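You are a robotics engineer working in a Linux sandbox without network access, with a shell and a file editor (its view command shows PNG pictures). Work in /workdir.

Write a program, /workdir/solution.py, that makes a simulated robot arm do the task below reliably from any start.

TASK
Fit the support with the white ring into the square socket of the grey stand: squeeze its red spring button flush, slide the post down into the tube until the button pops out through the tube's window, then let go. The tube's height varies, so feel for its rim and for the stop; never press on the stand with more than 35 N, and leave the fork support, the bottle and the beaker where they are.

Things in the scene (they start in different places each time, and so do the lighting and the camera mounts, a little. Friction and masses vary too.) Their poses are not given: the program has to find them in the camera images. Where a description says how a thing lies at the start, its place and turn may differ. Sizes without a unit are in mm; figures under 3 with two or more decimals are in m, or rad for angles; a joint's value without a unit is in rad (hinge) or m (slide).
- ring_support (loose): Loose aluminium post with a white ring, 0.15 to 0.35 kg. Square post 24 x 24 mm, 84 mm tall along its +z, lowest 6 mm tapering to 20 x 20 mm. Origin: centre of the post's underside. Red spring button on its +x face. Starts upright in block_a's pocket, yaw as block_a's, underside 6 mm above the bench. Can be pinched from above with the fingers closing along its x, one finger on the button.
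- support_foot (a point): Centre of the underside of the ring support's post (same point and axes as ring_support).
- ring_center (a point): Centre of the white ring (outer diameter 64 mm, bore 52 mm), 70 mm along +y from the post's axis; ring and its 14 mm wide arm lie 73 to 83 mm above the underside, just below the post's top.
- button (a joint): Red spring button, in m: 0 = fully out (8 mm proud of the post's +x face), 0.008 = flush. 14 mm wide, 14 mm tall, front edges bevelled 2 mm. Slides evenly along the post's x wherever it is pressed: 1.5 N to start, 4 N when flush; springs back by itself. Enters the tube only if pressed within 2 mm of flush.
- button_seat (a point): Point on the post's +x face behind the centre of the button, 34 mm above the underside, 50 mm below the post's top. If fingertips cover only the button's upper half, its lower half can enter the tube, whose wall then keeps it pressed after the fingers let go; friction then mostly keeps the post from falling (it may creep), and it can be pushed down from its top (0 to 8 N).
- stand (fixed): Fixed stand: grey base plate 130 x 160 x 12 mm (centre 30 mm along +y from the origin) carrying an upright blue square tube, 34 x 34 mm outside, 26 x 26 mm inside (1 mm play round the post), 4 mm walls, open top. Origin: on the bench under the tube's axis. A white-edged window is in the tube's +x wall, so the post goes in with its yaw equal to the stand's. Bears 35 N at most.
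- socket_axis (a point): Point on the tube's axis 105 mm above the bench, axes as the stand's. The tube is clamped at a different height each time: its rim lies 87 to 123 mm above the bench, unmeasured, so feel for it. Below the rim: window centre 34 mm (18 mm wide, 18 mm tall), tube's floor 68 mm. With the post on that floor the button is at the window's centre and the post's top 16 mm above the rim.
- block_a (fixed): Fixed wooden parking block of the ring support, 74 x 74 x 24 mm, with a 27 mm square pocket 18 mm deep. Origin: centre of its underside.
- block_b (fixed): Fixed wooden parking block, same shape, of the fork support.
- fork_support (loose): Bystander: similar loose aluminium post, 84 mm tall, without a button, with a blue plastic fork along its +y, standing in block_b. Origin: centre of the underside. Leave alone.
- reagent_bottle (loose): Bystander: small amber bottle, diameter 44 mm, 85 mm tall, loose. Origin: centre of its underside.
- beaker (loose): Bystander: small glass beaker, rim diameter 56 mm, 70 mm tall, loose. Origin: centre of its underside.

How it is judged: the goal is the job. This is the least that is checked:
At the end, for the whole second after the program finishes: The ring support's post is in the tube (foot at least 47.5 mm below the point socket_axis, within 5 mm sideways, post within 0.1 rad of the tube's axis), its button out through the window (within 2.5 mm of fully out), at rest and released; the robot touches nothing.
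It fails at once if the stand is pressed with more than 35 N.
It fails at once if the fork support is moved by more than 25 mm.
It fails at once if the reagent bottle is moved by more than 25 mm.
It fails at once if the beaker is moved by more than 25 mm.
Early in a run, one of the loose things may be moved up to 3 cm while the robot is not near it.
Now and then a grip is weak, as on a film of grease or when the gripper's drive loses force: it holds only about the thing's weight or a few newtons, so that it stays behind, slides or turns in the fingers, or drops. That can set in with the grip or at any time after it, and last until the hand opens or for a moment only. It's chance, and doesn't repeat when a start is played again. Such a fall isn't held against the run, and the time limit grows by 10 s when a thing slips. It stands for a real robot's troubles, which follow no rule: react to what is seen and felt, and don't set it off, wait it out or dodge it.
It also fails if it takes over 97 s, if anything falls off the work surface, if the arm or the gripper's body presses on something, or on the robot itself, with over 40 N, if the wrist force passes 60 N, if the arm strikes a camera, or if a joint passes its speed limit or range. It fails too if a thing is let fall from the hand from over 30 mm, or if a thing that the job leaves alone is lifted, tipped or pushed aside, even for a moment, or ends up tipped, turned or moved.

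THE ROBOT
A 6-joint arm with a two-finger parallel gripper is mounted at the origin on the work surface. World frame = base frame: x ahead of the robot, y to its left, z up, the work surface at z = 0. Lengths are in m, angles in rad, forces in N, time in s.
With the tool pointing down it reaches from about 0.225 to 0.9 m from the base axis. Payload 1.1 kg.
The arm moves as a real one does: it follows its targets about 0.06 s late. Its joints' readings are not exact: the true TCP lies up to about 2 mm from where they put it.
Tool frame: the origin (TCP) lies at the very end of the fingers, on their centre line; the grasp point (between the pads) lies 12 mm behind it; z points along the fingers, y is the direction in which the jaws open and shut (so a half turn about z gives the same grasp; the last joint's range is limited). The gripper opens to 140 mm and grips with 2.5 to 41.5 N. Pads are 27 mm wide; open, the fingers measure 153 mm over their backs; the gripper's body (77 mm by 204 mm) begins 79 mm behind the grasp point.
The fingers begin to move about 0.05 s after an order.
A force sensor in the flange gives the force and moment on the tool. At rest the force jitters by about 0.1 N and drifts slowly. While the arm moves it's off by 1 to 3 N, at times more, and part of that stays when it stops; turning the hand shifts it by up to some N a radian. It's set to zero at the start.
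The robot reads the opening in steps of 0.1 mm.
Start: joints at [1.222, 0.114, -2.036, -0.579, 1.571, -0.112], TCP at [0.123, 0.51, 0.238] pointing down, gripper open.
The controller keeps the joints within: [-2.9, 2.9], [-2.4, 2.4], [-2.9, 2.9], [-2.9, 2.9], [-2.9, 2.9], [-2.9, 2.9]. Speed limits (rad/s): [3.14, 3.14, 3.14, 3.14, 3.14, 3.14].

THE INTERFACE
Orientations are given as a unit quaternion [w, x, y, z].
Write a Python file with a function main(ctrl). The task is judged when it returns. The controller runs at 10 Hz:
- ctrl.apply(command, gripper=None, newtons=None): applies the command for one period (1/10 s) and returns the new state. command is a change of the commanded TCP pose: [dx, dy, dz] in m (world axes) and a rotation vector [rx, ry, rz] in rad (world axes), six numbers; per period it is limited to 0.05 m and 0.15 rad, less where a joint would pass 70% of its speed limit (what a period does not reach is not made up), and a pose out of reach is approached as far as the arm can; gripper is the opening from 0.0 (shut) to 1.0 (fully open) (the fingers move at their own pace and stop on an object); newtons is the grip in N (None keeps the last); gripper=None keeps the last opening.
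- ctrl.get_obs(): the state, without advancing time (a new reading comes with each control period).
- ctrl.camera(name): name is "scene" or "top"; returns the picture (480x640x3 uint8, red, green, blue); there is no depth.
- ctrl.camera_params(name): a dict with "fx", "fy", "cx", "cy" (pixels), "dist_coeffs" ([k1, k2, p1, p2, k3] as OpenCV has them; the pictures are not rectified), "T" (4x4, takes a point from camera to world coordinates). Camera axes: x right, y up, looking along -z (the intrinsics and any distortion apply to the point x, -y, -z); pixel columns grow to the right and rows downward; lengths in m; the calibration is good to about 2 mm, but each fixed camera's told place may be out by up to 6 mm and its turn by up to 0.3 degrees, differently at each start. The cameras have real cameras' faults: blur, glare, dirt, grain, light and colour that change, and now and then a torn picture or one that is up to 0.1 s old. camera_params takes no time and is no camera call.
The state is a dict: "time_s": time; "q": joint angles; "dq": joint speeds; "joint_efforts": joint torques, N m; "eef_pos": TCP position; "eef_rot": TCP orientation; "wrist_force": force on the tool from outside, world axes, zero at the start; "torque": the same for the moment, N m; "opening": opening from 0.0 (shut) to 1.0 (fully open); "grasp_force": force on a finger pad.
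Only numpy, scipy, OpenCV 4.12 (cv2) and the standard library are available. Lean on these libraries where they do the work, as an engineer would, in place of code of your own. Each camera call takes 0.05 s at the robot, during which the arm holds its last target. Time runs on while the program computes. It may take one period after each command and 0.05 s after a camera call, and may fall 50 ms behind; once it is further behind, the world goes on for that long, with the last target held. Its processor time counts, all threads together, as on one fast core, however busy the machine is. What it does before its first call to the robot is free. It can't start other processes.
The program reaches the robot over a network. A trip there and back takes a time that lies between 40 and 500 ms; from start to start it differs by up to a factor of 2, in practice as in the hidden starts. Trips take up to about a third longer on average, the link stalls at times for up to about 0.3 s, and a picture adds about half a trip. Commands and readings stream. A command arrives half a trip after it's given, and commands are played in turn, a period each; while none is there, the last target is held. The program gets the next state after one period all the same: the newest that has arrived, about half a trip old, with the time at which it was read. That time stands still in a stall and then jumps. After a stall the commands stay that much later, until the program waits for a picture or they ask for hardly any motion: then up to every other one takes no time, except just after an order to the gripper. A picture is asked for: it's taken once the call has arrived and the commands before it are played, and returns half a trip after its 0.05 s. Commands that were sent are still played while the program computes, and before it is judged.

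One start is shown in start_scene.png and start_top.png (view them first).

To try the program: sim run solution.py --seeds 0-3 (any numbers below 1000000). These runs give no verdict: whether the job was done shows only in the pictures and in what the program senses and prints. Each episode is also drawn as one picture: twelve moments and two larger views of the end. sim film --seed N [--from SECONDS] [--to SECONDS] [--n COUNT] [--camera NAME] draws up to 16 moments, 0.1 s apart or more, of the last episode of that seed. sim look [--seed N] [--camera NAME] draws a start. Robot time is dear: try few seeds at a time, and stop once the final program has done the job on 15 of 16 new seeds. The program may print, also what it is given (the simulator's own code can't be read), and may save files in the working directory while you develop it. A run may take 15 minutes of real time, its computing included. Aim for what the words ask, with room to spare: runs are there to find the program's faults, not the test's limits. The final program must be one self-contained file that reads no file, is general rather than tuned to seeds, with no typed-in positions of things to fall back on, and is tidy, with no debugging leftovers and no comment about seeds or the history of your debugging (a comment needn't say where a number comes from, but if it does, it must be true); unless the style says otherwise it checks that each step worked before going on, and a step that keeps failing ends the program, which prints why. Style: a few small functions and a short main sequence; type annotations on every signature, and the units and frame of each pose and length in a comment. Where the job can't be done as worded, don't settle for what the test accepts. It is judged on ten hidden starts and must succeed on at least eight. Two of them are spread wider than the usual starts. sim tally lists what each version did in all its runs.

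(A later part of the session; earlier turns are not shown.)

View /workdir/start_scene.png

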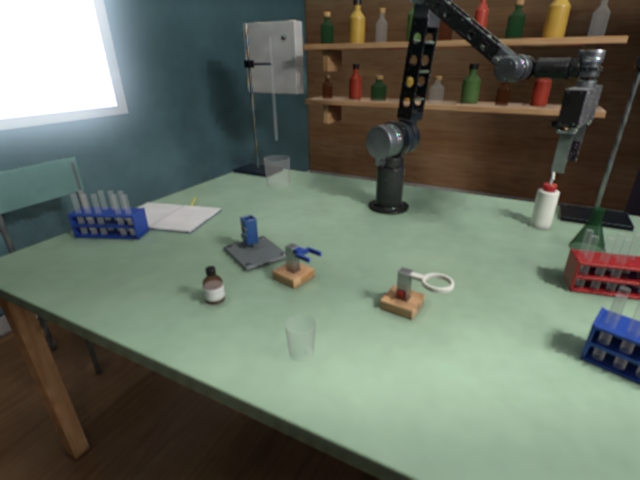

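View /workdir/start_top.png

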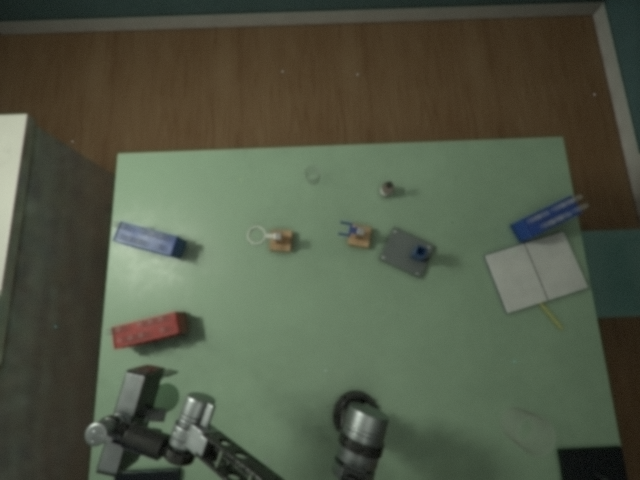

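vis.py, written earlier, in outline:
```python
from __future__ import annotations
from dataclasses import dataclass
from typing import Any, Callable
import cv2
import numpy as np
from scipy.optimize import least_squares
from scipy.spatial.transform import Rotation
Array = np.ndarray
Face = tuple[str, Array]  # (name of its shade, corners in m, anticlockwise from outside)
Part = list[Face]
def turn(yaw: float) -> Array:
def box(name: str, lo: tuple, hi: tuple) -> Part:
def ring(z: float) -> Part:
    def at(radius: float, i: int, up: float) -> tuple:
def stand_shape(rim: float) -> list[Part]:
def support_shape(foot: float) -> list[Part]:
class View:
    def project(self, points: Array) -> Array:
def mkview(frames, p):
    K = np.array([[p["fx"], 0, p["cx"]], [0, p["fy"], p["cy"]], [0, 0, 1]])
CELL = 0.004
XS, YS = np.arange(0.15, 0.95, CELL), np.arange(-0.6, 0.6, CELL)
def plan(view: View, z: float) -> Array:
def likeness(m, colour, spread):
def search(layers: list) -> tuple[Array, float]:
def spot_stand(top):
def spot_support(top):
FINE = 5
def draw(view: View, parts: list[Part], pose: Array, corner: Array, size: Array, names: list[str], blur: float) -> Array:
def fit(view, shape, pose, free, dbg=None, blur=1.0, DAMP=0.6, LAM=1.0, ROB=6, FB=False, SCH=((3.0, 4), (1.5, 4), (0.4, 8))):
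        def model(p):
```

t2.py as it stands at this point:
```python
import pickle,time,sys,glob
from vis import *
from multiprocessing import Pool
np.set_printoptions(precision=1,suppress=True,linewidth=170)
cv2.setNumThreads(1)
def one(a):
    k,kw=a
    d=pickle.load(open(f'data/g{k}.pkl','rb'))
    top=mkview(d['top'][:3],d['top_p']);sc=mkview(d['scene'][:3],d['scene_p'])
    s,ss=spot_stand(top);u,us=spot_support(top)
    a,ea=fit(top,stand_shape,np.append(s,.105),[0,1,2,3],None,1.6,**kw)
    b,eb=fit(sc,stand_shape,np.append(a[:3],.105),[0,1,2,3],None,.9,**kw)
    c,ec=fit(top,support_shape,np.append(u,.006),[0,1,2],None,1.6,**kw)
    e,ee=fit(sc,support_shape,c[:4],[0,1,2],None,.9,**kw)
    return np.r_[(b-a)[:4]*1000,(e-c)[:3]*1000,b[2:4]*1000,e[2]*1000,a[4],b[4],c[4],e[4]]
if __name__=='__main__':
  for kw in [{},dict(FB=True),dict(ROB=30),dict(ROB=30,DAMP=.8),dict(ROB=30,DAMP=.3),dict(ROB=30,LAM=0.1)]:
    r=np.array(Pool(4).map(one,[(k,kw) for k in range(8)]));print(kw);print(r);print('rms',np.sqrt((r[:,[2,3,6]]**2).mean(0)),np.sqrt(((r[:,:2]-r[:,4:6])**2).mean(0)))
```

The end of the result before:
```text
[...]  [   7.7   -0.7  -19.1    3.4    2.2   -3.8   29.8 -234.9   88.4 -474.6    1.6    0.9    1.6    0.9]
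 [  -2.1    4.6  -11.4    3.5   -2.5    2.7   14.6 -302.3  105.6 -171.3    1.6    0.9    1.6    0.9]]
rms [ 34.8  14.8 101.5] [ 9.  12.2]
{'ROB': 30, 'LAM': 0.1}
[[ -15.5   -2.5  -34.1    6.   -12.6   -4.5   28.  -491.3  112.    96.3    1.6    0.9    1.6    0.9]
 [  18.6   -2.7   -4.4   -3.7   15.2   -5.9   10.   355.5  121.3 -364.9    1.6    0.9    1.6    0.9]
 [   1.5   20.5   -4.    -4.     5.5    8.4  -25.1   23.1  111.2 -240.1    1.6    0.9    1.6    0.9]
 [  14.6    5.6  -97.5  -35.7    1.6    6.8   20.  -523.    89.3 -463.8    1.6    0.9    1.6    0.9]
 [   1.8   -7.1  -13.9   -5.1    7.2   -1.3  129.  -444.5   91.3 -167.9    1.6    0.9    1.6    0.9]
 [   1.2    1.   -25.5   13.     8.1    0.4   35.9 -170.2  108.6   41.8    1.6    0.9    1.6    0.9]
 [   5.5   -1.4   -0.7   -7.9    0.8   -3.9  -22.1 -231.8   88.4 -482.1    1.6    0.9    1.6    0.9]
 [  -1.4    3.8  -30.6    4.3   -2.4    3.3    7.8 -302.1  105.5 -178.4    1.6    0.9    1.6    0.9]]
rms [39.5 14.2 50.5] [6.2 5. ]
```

```bash
cd /workdir; python3 - <<'E'
s=open('vis.py').read()
i=s.index("def fit(")
s=s[:i]+'''def fit(view, shape, pose, free, dbg=None, blur=1.0, HL=1.5, HC=6., WL=1.0, LAM=0.1, ROB=6, FB=False, SCH=((3.0, 4), (1.5, 4), (0.6, 7))):
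    """pose: x,y,yaw,h"""
    parts = shape(pose[3])
    names = ["bench"] + sorted({n for p in parts for n, _ in p})
    stuff = np.array([n.rstrip("0123").replace("bore","arm").replace("hoop","arm") for n in names])
    same = stuff[:, None] == stuff
    prior = np.eye(len(stuff)) - same / same.sum(1) + 0.01 * np.eye(len(stuff))
    px = view.project(np.vstack([c for p in parts for _, c in p]) @ turn(pose[2]).T + (*pose[:2], 0))
    corner = np.maximum(px.min(0).astype(int) - 12, 0)
    size = np.minimum(px.max(0).astype(int) + 13, view.image.shape[1::-1]) - corner
    crop = view.image[corner[1]:corner[1] + size[1], corner[0]:corner[0] + size[0]]
    p = np.append(pose, blur)
    steps = np.array([0.001, 0.001, 0.015, 0.001, 0.1])
    free = list(free)+[4]*FB
    for smooth, rounds in SCH:
        soft = cv2.GaussianBlur(crop, (0, 0), smooth)
        tot = soft.sum(2)+10
        img = np.dstack([np.sqrt(tot), (soft[...,0]-soft[...,1])/tot, (soft[...,2]-soft[...,1])/tot]).astype(np.float32)
        def model(p):
            return draw(view, shape(p[3]), p, corner, size, names, np.hypot(p[4], smooth))
        def hp(m, s): return m - cv2.GaussianBlur(m, (0, 0), s)
        sig = (HL + smooth, HC + smooth, HC + smooth)
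        for _ in range(rounds):
            share = model(p)
            near = cv2.dilate((share[..., 0] < 0.9).astype(np.uint8), np.ones((3, 3))) > 0
            ds = [(model(p + d) - share) for d in np.diag(steps)[free]]
            JJ, EE = [], []
            for ch in range(3):
                A, seen = hp(share, sig[ch])[near], hp(img[..., ch], sig[ch])[near]
                w = np.ones(len(seen))
                for _ in range(3):
                    solve = np.linalg.solve(A.T * w @ A + prior * LAM * (1 if ch == 0 else 10), A.T * w)
                    colours = solve @ seen
                    err = seen - A @ colours
                    var = np.median(err**2)
                    w = 1 / (1 + err**2 / (ROB * var))
                J = np.stack([hp(d @ colours, sig[ch])[near] for d in ds], 1)
                J -= 0.7 * A @ (solve @ J)
                k = np.sqrt(w / var) * (WL if ch == 0 else 1)
                JJ.append(J * k[:, None]); EE.append(err * k)
            delta = np.linalg.lstsq(np.vstack(JJ), np.concatenate(EE), rcond=None)[0]
            p[free] += np.clip(1.3*delta, -6, 6) * steps[free]
            p[3]=np.clip(p[3],0.085,0.125) if 3 in free else p[3]
            p[4]=np.clip(p[4],.5,2.2)
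    if dbg is not None:
        sh=draw(view, shape(p[3]), p, corner, size, names, p[4])
        A=sh.reshape(-1,len(names)); m=crop.mean((0,1))
        dbg.append((crop, sh@np.linalg.solve(A.T@A+prior,A.T@(crop.reshape(-1,3)-m)).astype('f4')+m))
    return p, 0
'''
open('vis.py','w').write(s)
t=open('t2.py').read()
t=t.replace("[{},dict(FB=True),dict(ROB=30),dict(ROB=30,DAMP=.8),dict(ROB=30,DAMP=.3),dict(ROB=30,LAM=0.1)]","[{},dict(FB=True),dict(ROB=20),dict(WL=.4),dict(WL=2),dict(HC=2.5),dict(HL=.7,HC=3)]")
open('t2.py','w').write(t)
E
OMP_NUM_THREADS=1 OPENBLAS_NUM_THREADS=1 python3 t2.py
```

```text
{}
[[ -10.3   -1.2    1.6    1.   -13.8   -4.4   27.9 -472.3  114.    90.2    1.6    0.9    1.6    0.9]
 [  21.6   -0.2   22.1    5.1   11.6   -7.2   -5.2  380.6  124.7 -376.7    1.6    0.9    1.6    0.9]
 [   9.     8.7   10.     6.5    3.4    5.     4.8   36.2  116.  -253.1    1.6    0.9    1.6    0.9]
 [   6.8   13.9   19.9    4.3   -2.5    6.     0.2 -403.4   93.2 -477.6    1.6    0.9    1.6    0.9]
 [   8.    -1.4   12.9    4.     0.9   -1.7   37.9 -419.8   96.7 -186.8    1.6    0.9    1.6    0.9]
 [   9.7    3.4    4.1   -0.4    4.7    1.1    3.2 -154.4  110.7   21.     1.6    0.9    1.6    0.9]
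 [   1.2   -1.7    7.8   -3.5    0.5   -4.6   -3.9 -235.3   88.6 -501.2    1.6    0.9    1.6    0.9]
 [   2.9    4.1    2.3    2.4   -5.1    3.9  -22.6 -287.2  107.1 -219.     1.6    0.9    1.6    0.9]]
rms [12.4  3.9 18.7] [6.8 4.3]
{'FB': True}
[[ -11.2   -1.6    4.5    3.7  -14.1   -4.3   27.4 -473.9  113.6   84.4    2.1    1.4    2.2    1.1]
 [  19.4   -1.2   12.    11.2   11.1   -8.6   -0.6  371.4  123.4 -373.3    2.2    1.2    2.2    1.2]
 [   9.4    8.5   10.     7.6    3.1    5.2    7.1   33.1  115.8 -254.4    2.2    1.1    2.2    1.2]
 [   5.4   12.9   13.7    7.4   -2.8    5.9    4.6 -405.8   92.4 -477.8    2.1    1.2    2.     1.1]
 [   7.5   -2.3    8.3    4.7    0.7   -1.4   37.3 -422.6   96.4 -188.6    2.1    1.2    2.2    1.1]
 [   8.9    3.6   11.2   -0.2    4.5    1.4   -2.3 -153.7  110.2   17.3    2.1    1.4    1.9    1.1]
 [   0.5   -2.     3.6   -2.2    0.6   -4.5    5.6 -240.9   88.1 -494.7    2.2    1.     2.2    1. ]
 [   1.7    3.2    0.     5.4   -5.1    4.1  -15.1 -294.3  106.3 -215.8    2.2    1.3    2.1    1.2]]
rms [ 9.1  6.2 17.6] [6.1 4.1]
{'ROB': 20}
[[ -11.1   -1.2   -5.7    0.7  -13.9   -4.2   22.1 -476.3  113.5   82.6    1.6    0.9    1.6    0.9]
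 [  22.9    0.2   17.9    2.3   12.1   -6.3   -7.4  380.   125.  -374.8    1.6    0.9    1.6    0.9]
 [   9.3    9.2    6.5    7.     3.2    5.7  -12.3   35.4  116.5 -265.     1.6    0.9    1.6    0.9]
 [   6.6   14.6   16.1    7.5   -1.7    6.3    6.  -404.5   93.1 -477.2    1.6    0.9    1.6    0.9]
 [   8.3   -0.9   10.7    5.1    1.3   -1.5   34.5 -416.5   97.1 -188.     1.6    0.9    1.6    0.9]
 [   9.4    3.2    8.1   -0.1    4.6    1.3    0.9 -148.1  110.5   21.7    1.6    0.9    1.6    0.9]
 [   1.1   -1.9   12.5   -1.8    0.6   -4.5    1.3 -232.4   88.6 -496.2    1.6    0.9    1.6    0.9]
 [   2.7    4.    -1.     3.3   -4.6    4.5  -11.9 -289.4  107.1 -207.7    1.6    0.9    1.6    0.9]]
rms [11.1  4.3 16.1] [6.7 4.3]
{'WL': 0.4}
[[  -8.2   -1.7   21.1    7.2  -15.5   -4.3   29.9 -463.4  115.4   95.     1.6    0.9    1.6    0.9]
 [  23.5    0.9   31.1    7.4   11.    -8.6   -0.9  390.8  125.  -370.8    1.6    0.9    1.6    0.9]
 [  10.     8.8   13.1    6.7    1.9    5.1   -0.8   39.5  116.5 -253.3    1.6    0.9    1.6    0.9]
 [   8.7   14.9   27.1    6.6   -3.     5.9    2.4 -394.6   94.2 -479.     1.6    0.9    1.6    0.9]
 [   8.1   -2.4   14.1    0.5    0.3   -1.6   39.5 -418.4   96.5 -182.1    1.6    0.9    1.6    0.9]
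 [  12.     3.7   13.2    2.7    3.2    1.2   -8.  -147.3  112.3   30.3    1.6    0.9    1.6    0.9]
 [   7.6   -1.5   17.6    1.2   -0.    -3.9  -10.6 -224.5   92.2 -504.3    1.6    0.9    1.6    0.9]
 [   4.3    4.1    7.1    3.4   -6.3    4.4  -20.5 -285.6  107.7 -216.3    1.6    0.9    1.6    0.9]]
rms [19.5  5.2 19.6] [9.5 5. ]
{'WL': 2}
[[ -12.4   -1.2  -13.8   -1.3  -11.7   -4.7   44.8 -479.5  112.8   98.6    1.6    0.9    1.6    0.9]
 [  20.    -2.3   17.4   -1.4   12.7   -5.7   -3.7  378.   123.6 -379.9    1.6    0.9    1.6    0.9]
 [   2.1    5.6    2.    -1.4    4.3    4.9    3.8   26.7  111.9 -257.6    1.6    0.9    1.6    0.9]
 [   4.    13.6   -0.2    1.1   -1.     5.9   -2.1 -418.    92.  -477.7    1.6    0.9    1.6    0.9]
 [   7.1   -1.    10.     3.     2.3   -2.3   32.5 -425.    96.7 -193.5    1.6    0.9    1.6    0.9]
 [   7.4    2.9    5.8   -2.5    6.9    1.1   20.8 -147.8  109.4   25.8    1.6    0.9    1.6    0.9]
 [   0.8    0.9   -4.    11.1    1.6   -5.8   19.1 -246.7  102.3 -490.4    1.6    0.9    1.6    0.9]
 [   1.1    3.7   -7.2    2.8   -2.5    3.5    0.9 -291.   106.9 -201.2    1.6    0.9    1.6    0.9]]
rms [ 9.3  4.4 22.1] [3.9 4.1]
{'HC': 2.5}
[[ -11.7   -2.1    5.1    5.5  -14.3   -4.8   24.9 -471.2  113.2   87.8    1.6    0.9    1.6    0.9]
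 [  23.2    0.6   33.2    2.4   11.    -7.9   -4.5  383.9  125.  -378.2    1.6    0.9    1.6    0.9]
 [   8.3    9.5    9.7   10.5    3.     4.9    4.7   35.   115.8 -253.9    1.6    0.9    1.6    0.9]
 [   7.2   14.5   10.9    3.5   -2.8    5.8    5.3 -409.2   93.6 -474.8    1.6    0.9    1.6    0.9]
 [   7.5   -2.     8.     1.8    0.3   -2.2   41.3 -425.1   96.4 -186.3    1.6    0.9    1.6    0.9]
 [   9.1    2.7    3.1    3.     4.     0.5   -6.3 -152.2  110.6   26.9    1.6    0.9    1.6    0.9]
 [   0.4    0.3   -1.4    8.7    0.1   -4.6   -6.5 -245.8  100.5 -502.9    1.6    0.9    1.6    0.9]
 [   2.9    4.3    8.8    0.8   -4.5    3.5   -5.6 -286.   107.1 -208.9    1.6    0.9    1.6    0.9]]
rms [13.7  5.6 17.7] [7.2 5.1]
{'HL': 0.7, 'HC': 3}
[[ -10.6   -1.6    3.7    2.5  -15.    -4.7   19.  -473.7  113.8   87.     1.6    0.9    1.6    0.9]
 [  22.4    0.7   28.5    8.4   11.2   -8.3    2.8  390.1  125.  -379.5    1.6    0.9    1.6    0.9]
 [   8.9    9.1    6.4    9.     2.1    4.6   -5.2   31.5  115.9 -263.1    1.6    0.9    1.6    0.9]
 [   5.4   13.7    4.4    6.4   -3.2    5.8    0.4 -415.1   92.4 -479.8    1.6    0.9    1.6    0.9]
 [   7.9   -1.7   15.8    1.5   -0.1   -2.2   37.8 -423.5   96.5 -185.2    1.6    0.9    1.6    0.9]
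 [  10.     3.2   10.1    1.7    3.8    0.9  -11.2 -154.2  110.8   21.2    1.6    0.9    1.6    0.9]
 [   1.7    1.4    5.9    9.     0.1   -4.3   -0.6 -238.7  101.7 -496.3    1.6    0.9    1.6    0.9]
 [   2.8    4.1    4.6    2.4   -5.     3.5  -12.2 -287.2  107.1 -211.6    1.6    0.9    1.6    0.9]]
rms [12.7  6.  16.2] [7.3 5.1]
```

```bash
cd /workdir; python3 - <<'E'
s=open('vis.py').read()
s=s.replace("""        tot = soft.sum(2)+10
        img = np.dstack([np.sqrt(tot), (soft[...,0]-soft[...,1])/tot, (soft[...,2]-soft[...,1])/tot]).astype(np.float32)
""","""        soft = soft / np.median(np.vstack([crop[0], crop[-1], crop[:, 0], crop[:, -1]]), 0)
        img = (soft @ np.array([[1,1,1],[1,-2,1],[1,0,-1]]).T).astype(np.float32)
""")
open('vis.py','w').write(s)
t=open('t2.py').read()
t=t.replace("[{},dict(FB=True),dict(ROB=20),dict(WL=.4),dict(WL=2),dict(HC=2.5),dict(HL=.7,HC=3)]","[{},dict(FB=True),dict(ROB=20),dict(WL=.4),dict(WL=2),dict(HL=.7,HC=3),dict(LAM=.5)]")
open('t2.py','w').write(t)
E
OMP_NUM_THREADS=1 OPENBLAS_NUM_THREADS=1 python3 t2.py
```

```text
{}
[[ -11.7   -1.4   -6.7   -0.8  -13.1   -5.6   34.7 -471.6  113.7   96.     1.6    0.9    1.6    0.9]
 [  21.6   -1.1   16.8    0.    10.2   -7.9  -18.8  372.1  125.  -384.1    1.6    0.9    1.6    0.9]
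 [   6.5    6.8   14.6   -2.5    2.7    3.7    5.8   41.4  114.3 -247.4    1.6    0.9    1.6    0.9]
 [   4.2   12.5   -6.7   -2.4   -2.3    5.5   -0.2 -403.6   93.2 -471.6    1.6    0.9    1.6    0.9]
 [   9.6    0.4   23.7    0.7    0.8   -2.7   27.8 -408.8   99.5 -187.4    1.6    0.9    1.6    0.9]
 [   9.6    2.7    9.8   -2.4    5.2    0.3    7.1 -136.6  110.9   27.9    1.6    0.9    1.6    0.9]
 [   1.8   -1.6   18.3  -11.4   -0.3   -5.7    2.  -230.3   89.3 -491.5    1.6    0.9    1.6    0.9]
 [   1.2    3.6  -11.9   -1.4   -3.1    2.7    3.1 -288.7  106.9 -193.2    1.6    0.9    1.6    0.9]]
rms [14.7  4.3 17.4] [6.2 4.4]
{'FB': True}
[[ -12.3   -1.6    2.2   -1.4  -13.6   -5.7   29.9 -474.3  113.1   92.4    2.2    1.4    2.2    1.2]
 [  19.9   -2.    17.9   -0.9    9.7   -8.8  -19.5  371.1  124.1 -385.1    2.2    1.2    2.2    1.3]
 [   5.8    5.9   14.4   -3.8    2.9    3.7   14.6   41.5  113.7 -244.     2.1    1.2    2.1    1.3]
 [   3.1   11.7    3.2   -2.7   -3.     5.8    2.4 -394.3   92.3 -471.8    2.     1.4    2.2    1.2]
 [   8.    -2.6   10.    -3.9    0.2   -2.8   30.7 -414.1   97.7 -191.4    2.2    1.2    2.1    1.3]
 [   8.     2.9    6.1   -7.     5.2    0.7    6.9 -145.   109.7   27.     2.2    1.3    1.9    1.2]
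 [   1.3   -2.    16.4   -8.9   -0.6   -5.8    2.6 -230.6   89.1 -490.9    2.2    1.1    2.     1.1]
 [   1.3    4.2  -12.8   -7.2   -3.4    3.     2.4 -290.5  106.4 -197.     2.2    1.3    2.1    1.2]]
rms [11.8  5.2 17.7] [5.6 3.9]
{'ROB': 20}
[[ -11.9   -1.6    0.6    2.7  -13.1   -5.6   28.2 -472.   113.8   91.9    1.6    0.9    1.6    0.9]
 [  23.1   -0.3   15.3    0.    10.3   -7.7  -18.9  372.5  125.  -381.3    1.6    0.9    1.6    0.9]
 [   5.2    5.8   15.1   -3.7    3.     4.1    3.4   42.2  113.5 -248.7    1.6    0.9    1.6    0.9]
 [   4.7   12.8   11.3   -2.3   -2.1    5.6   -2.9 -390.1   93.3 -472.9    1.6    0.9    1.6    0.9]
 [  11.5    2.6   21.8    3.1    1.1   -2.5   28.  -396.5  101.1 -184.9    1.6    0.9    1.6    0.9]
 [   8.5    2.5    2.1   -2.9    5.5    0.4   10.1 -143.5  110.3   32.5    1.6    0.9    1.6    0.9]
 [   1.2   -1.6   14.8   -9.4   -0.2   -5.9    5.5 -231.1   89.3 -491.8    1.6    0.9    1.6    0.9]
 [   1.7    3.5  -12.7   -2.    -2.9    3.2    1.5 -285.4  107.2 -194.     1.6    0.9    1.6    0.9]]
rms [13.5  4.1 16.2] [6.7 4.7]
{'WL': 0.4}
[[  -9.8   -1.8   10.     1.8  -14.4   -5.9   28.2 -461.8  114.9   92.9    1.6    0.9    1.6    0.9]
 [  22.4   -0.5   17.     0.     9.9   -8.4  -18.2  372.   125.  -381.3    1.6    0.9    1.6    0.9]
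 [   8.3    7.1   13.2   -5.     2.1    3.8   14.3   43.   115.  -242.5    1.6    0.9    1.6    0.9]
 [   5.5   13.3    4.4   -2.1   -3.1    5.7    0.9 -388.6   94.2 -471.3    1.6    0.9    1.6    0.9]
 [  12.2    2.2   29.9   -1.2   -0.4   -2.6   22.2 -400.9  101.2 -187.6    1.6    0.9    1.6    0.9]
 [  11.3    3.3   15.5   -5.6    5.5    0.3   27.1 -135.7  111.6   46.7    1.6    0.9    1.6    0.9]
 [   6.    -1.7   31.3   -8.1   -0.9   -5.5   -6.6 -215.5   91.8 -499.5    1.6    0.9    1.6    0.9]
 [   2.4    3.6   -4.4   -3.5   -4.1    2.6    1.3 -283.1  107.3 -198.9    1.6    0.9    1.6    0.9]]
rms [18.4  4.2 18. ] [8.5 4.9]
{'WL': 2}
[[ -12.2   -1.4   -1.8   -0.7  -11.6   -5.3   49.1 -471.8  113.4  103.9    1.6    0.9    1.6    0.9]
 [  19.2   -1.7    6.3   -1.1   11.6   -6.6   -7.1  371.7  123.6 -373.     1.6    0.9    1.6    0.9]
 [   1.2    4.9   -2.3    0.4    4.5    4.    15.9   28.9  111.8 -246.2    1.6    0.9    1.6    0.9]
 [   2.8   12.   -10.2   -2.7   -0.5    5.5    9.3 -413.6   92.  -469.6    1.6    0.9    1.6    0.9]
 [   7.    -0.9    7.9    2.     2.3   -2.8   36.8 -419.2   98.1 -184.2    1.6    0.9    1.6    0.9]
 [   6.6    2.2  -11.    -1.7    7.2    0.8   28.6 -144.4  109.6   33.9    1.6    0.9    1.6    0.9]
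 [   0.5   -0.6    3.2    9.     1.3   -6.6   29.8 -245.2  102.8 -481.     1.6    0.9    1.6    0.9]
 [   1.     3.9   -4.    -0.2   -2.     2.8    9.9 -289.4  107.  -190.9    1.6    0.9    1.6    0.9]]
rms [ 6.7  3.5 27.3] [3.7 4. ]
{'HL': 0.7, 'HC': 3}
[[ -12.    -1.9   -0.9   -0.8  -14.3   -5.6   24.3 -473.4  113.5   92.1    1.6    0.9    1.6    0.9]
 [  22.8   -0.1   39.2    0.    10.4   -8.4  -13.4  383.1  125.  -387.5    1.6    0.9    1.6    0.9]
 [   6.4    6.3   12.3   -5.2    2.4    3.7    7.2   39.7  114.  -249.6    1.6    0.9    1.6    0.9]
 [   6.5   14.5    4.2   -2.5   -3.4    5.8   -5.1 -398.1   94.6 -474.     1.6    0.9    1.6    0.9]
 [   8.9   -0.2    8.6   -1.6   -0.    -2.7   28.1 -413.6   98.7 -186.4    1.6    0.9    1.6    0.9]
 [   8.9    2.5    0.1   -6.3    5.3    0.6    9.1 -149.3  110.1   28.2    1.6    0.9    1.6    0.9]
 [   1.5   -1.7   19.6   -8.8   -0.3   -5.7    9.1 -227.1   89.4 -489.7    1.6    0.9    1.6    0.9]
 [   0.5    3.2  -12.7    0.    -3.1    2.7    7.9 -289.8  106.7 -193.5    1.6    0.9    1.6    0.9]]
rms [17.   4.4 15.3] [6.9 4.9]
{'LAM': 0.5}
[[ -11.4   -1.8   10.5   -1.1  -14.6   -5.7   22.5 -468.9  114.    91.     1.6    0.9    1.6    0.9]
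 [  21.    -2.    32.8   -0.2    9.4   -9.1  -17.4  380.9  124.8 -383.1    1.6    0.9    1.6    0.9]
 [   5.5    5.7    9.3   -5.7    2.3    3.4   11.    35.3  113.7 -243.6    1.6    0.9    1.6    0.9]
 [   3.8   12.8   -2.8   -3.    -3.6    5.7   -0.5 -402.8   93.1 -467.7    1.6    0.9    1.6    0.9]
 [   8.3    0.2   18.9    2.3   -0.9   -2.7   21.8 -414.6   99.3 -188.8    1.6    0.9    1.6    0.9]
 [   8.2    1.9    7.9   -3.9    4.5    0.4   16.2 -144.9  110.    38.9    1.6    0.9    1.6    0.9]
 [   1.8   -2.4   17.6  -10.2   -1.2   -5.3   -2.1 -231.3   89.3 -493.6    1.6    0.9    1.6    0.9]
 [   0.9    2.5   -9.1   -0.5   -3.7    2.8    7.2 -287.8  107.  -193.5    1.6    0.9    1.6    0.9]]
rms [16.2  4.6 14.7] [6.5 4.2]
```

```bash
cd /workdir; cat > t3.py <<'E'
import pickle,numpy as np,cv2
np.set_printoptions(precision=2,suppress=True,linewidth=170)
for n in('scene','top'):
  for k in range(8):
    d=pickle.load(open(f'data/g{k}.pkl','rb'))
    im=np.mean(d[n],0).astype('f4'); im=cv2.GaussianBlur(im,(0,0),.8)
    hp=np.log(im+10); hp=hp-cv2.GaussianBlur(hp,(0,0),2.5)
    G=hp[...,1]; gy,gx=np.gradient(G); Y,X=np.mgrid[:480,:640]; X=(X-320)/320;Y=(Y-240)/320
    m=np.hypot(gx,gy)>np.percentile(np.hypot(gx,gy),90)
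    out=[]
    for c in(0,2):
        A=np.stack([G,gx,gy,gx*X+gy*Y],-1)[m]; b=hp[...,c][m]; w=np.ones(len(b))
        for _ in range(8):
            s=np.linalg.lstsq(A*w[:,None],b*w,rcond=None)[0]; e=b-A@s; w=1/np.sqrt(1+e**2/np.median(e**2)/3)
        out.append(s)
    print(n,k,*out)
d=pickle.load(open('data/g4.pkl','rb'))
im=np.mean(d['scene'],0)[210:290,160:260]
cv2.imwrite('pics/a.png',cv2.resize(np.vstack([np.hstack([im[...,0],im[...,1]]),np.hstack([im[...,2],128+3*(im[...,2]-im[...,1])])]),None,fx=7,fy=7,interpolation=cv2.INTER_NEAREST))
E
python3 t3.py
```

View /workdir/pics/a.png

```text
scene 0 [ 0.98  0.02 -0.03 -0.02] [ 0.88  0.02 -0.03  0.05]
scene 1 [ 0.99  0.02  0.   -0.03] [ 0.9  -0.01 -0.04  0.07]
scene 2 [ 1.   -0.   -0.03  0.03] [ 0.9   0.03 -0.03  0.02]
scene 3 [1.03 0.03 0.01 0.  ] [ 0.9   0.   -0.04  0.06]
scene 4 [ 1.    0.01 -0.02 -0.01] [ 0.88  0.01 -0.02  0.05]
scene 5 [ 0.99 -0.03 -0.02  0.01] [ 0.91  0.07 -0.04  0.01]
scene 6 [ 0.93 -0.05 -0.01  0.08] [ 0.85  0.03 -0.01  0.  ]
scene 7 [ 0.95 -0.01 -0.01 -0.01] [ 0.94  0.04 -0.01  0.07]
top 0 [ 1.02 -0.   -0.03  0.16] [ 1.04 -0.02 -0.    0.07]
top 1 [ 1.03 -0.04  0.03  0.02] [ 1.01  0.01 -0.03  0.08]
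top 2 [ 1.05 -0.06  0.04  0.04] [ 1.05 -0.02 -0.02  0.06]
top 3 [ 0.99 -0.03 -0.04  0.16] [ 1.08 -0.    0.02  0.06]
top 4 [ 1.    0.01 -0.07  0.19] [ 1.12 -0.03  0.04  0.  ]
top 5 [ 0.97 -0.01 -0.03  0.15] [ 1.05 -0.04  0.03  0.02]
top 6 [ 1.03 -0.02  0.03  0.07] [ 0.97  0.01 -0.03  0.1 ]
top 7 [ 0.99 -0.03 -0.04  0.14] [ 1.09 -0.03  0.03  0.04]
[ WARN:0@2.680] global loadsave.cpp:1063 imwrite_ Unsupported depth image for selected encoder is fallbacked to CV_8U.
```

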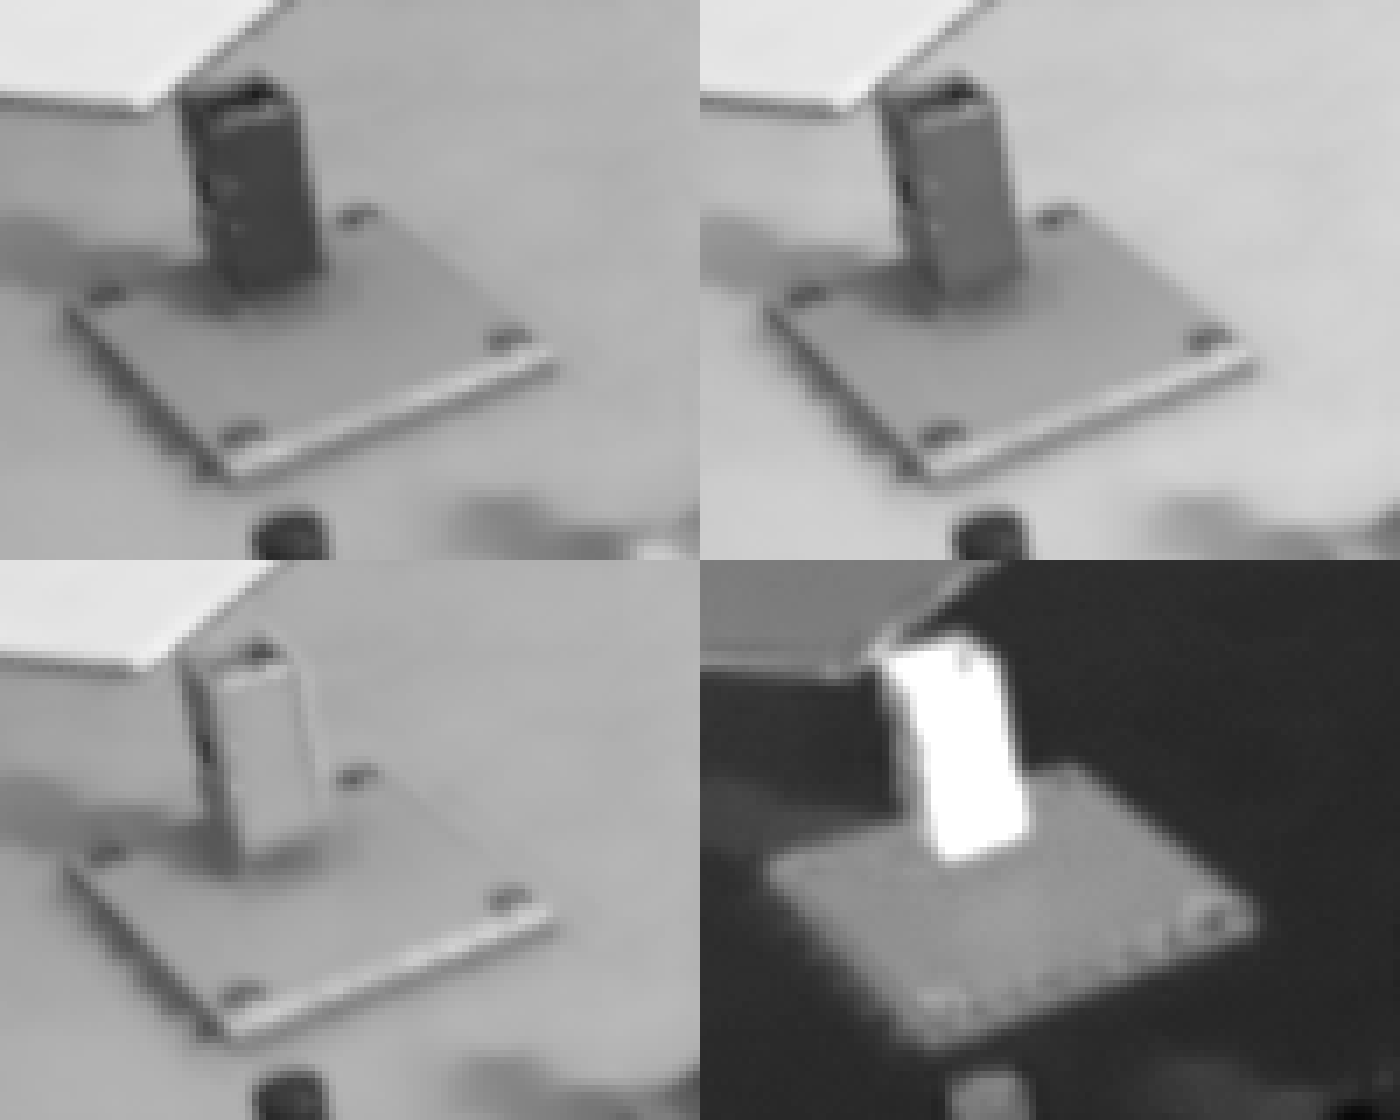

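```bash
cd /workdir; cat > t4.py <<'E'
import pickle,time,sys,glob
from vis import *
from multiprocessing import Pool
cv2.setNumThreads(1)
def wire(v,shape,p,chroma):
    parts=shape(p[3]); c=np.array([f[1] for q in parts for f in q if f[0][:4] not in('bore','hoop')])
    px=v.project(c@turn(p[2]).T+(*p[:2],0)); lo=px.reshape(-1,2).min(0).astype(int)-5; n=int((px.reshape(-1,2).max(0)-lo).max())+6
    im=v.image[lo[1]:lo[1]+n,lo[0]:lo[0]+n]; im=im/np.median(im[0],0)
    im=np.dstack([60+300*(im[...,2]+im[...,0]-2*im[...,1])]*3) if chroma else im*150
    im=cv2.resize(im,(440,440),interpolation=cv2.INTER_CUBIC).clip(0,255).astype('u1')
    cv2.polylines(im,list((((px-lo+.5)*440/n-.5)*16).astype('i4')),True,(255,0,0),1,cv2.LINE_AA,4)
    return im
def one(k):
    d=pickle.load(open(f'data/g{k}.pkl','rb'))
    top=mkview(d['top'][:3],d['top_p']);sc=mkview(d['scene'][:3],d['scene_p'])
    s,ss=spot_stand(top);u,us=spot_support(top)
    a,ea=fit(top,stand_shape,np.append(s,.105),[0,1,2,3],None,1.8)
    b,eb=fit(sc,stand_shape,np.append(a[:3],.105),[0,1,2,3],None,1.1)
    c,ec=fit(top,support_shape,np.append(u,.006),[0,1,2],None,1.8)
    e,ee=fit(sc,support_shape,c[:4],[0,1,2],None,1.1)
    return np.hstack([wire(top,stand_shape,a,0),wire(sc,stand_shape,b,0),wire(top,support_shape,c,0),wire(sc,support_shape,e,0)])
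cv2.imwrite('pics/a.png',np.vstack(Pool(4).map(one,[1,3,4,7]))[...,::-1])
E
OMP_NUM_THREADS=1 OPENBLAS_NUM_THREADS=1 python3 t4.py
```

View /workdir/pics/a.png

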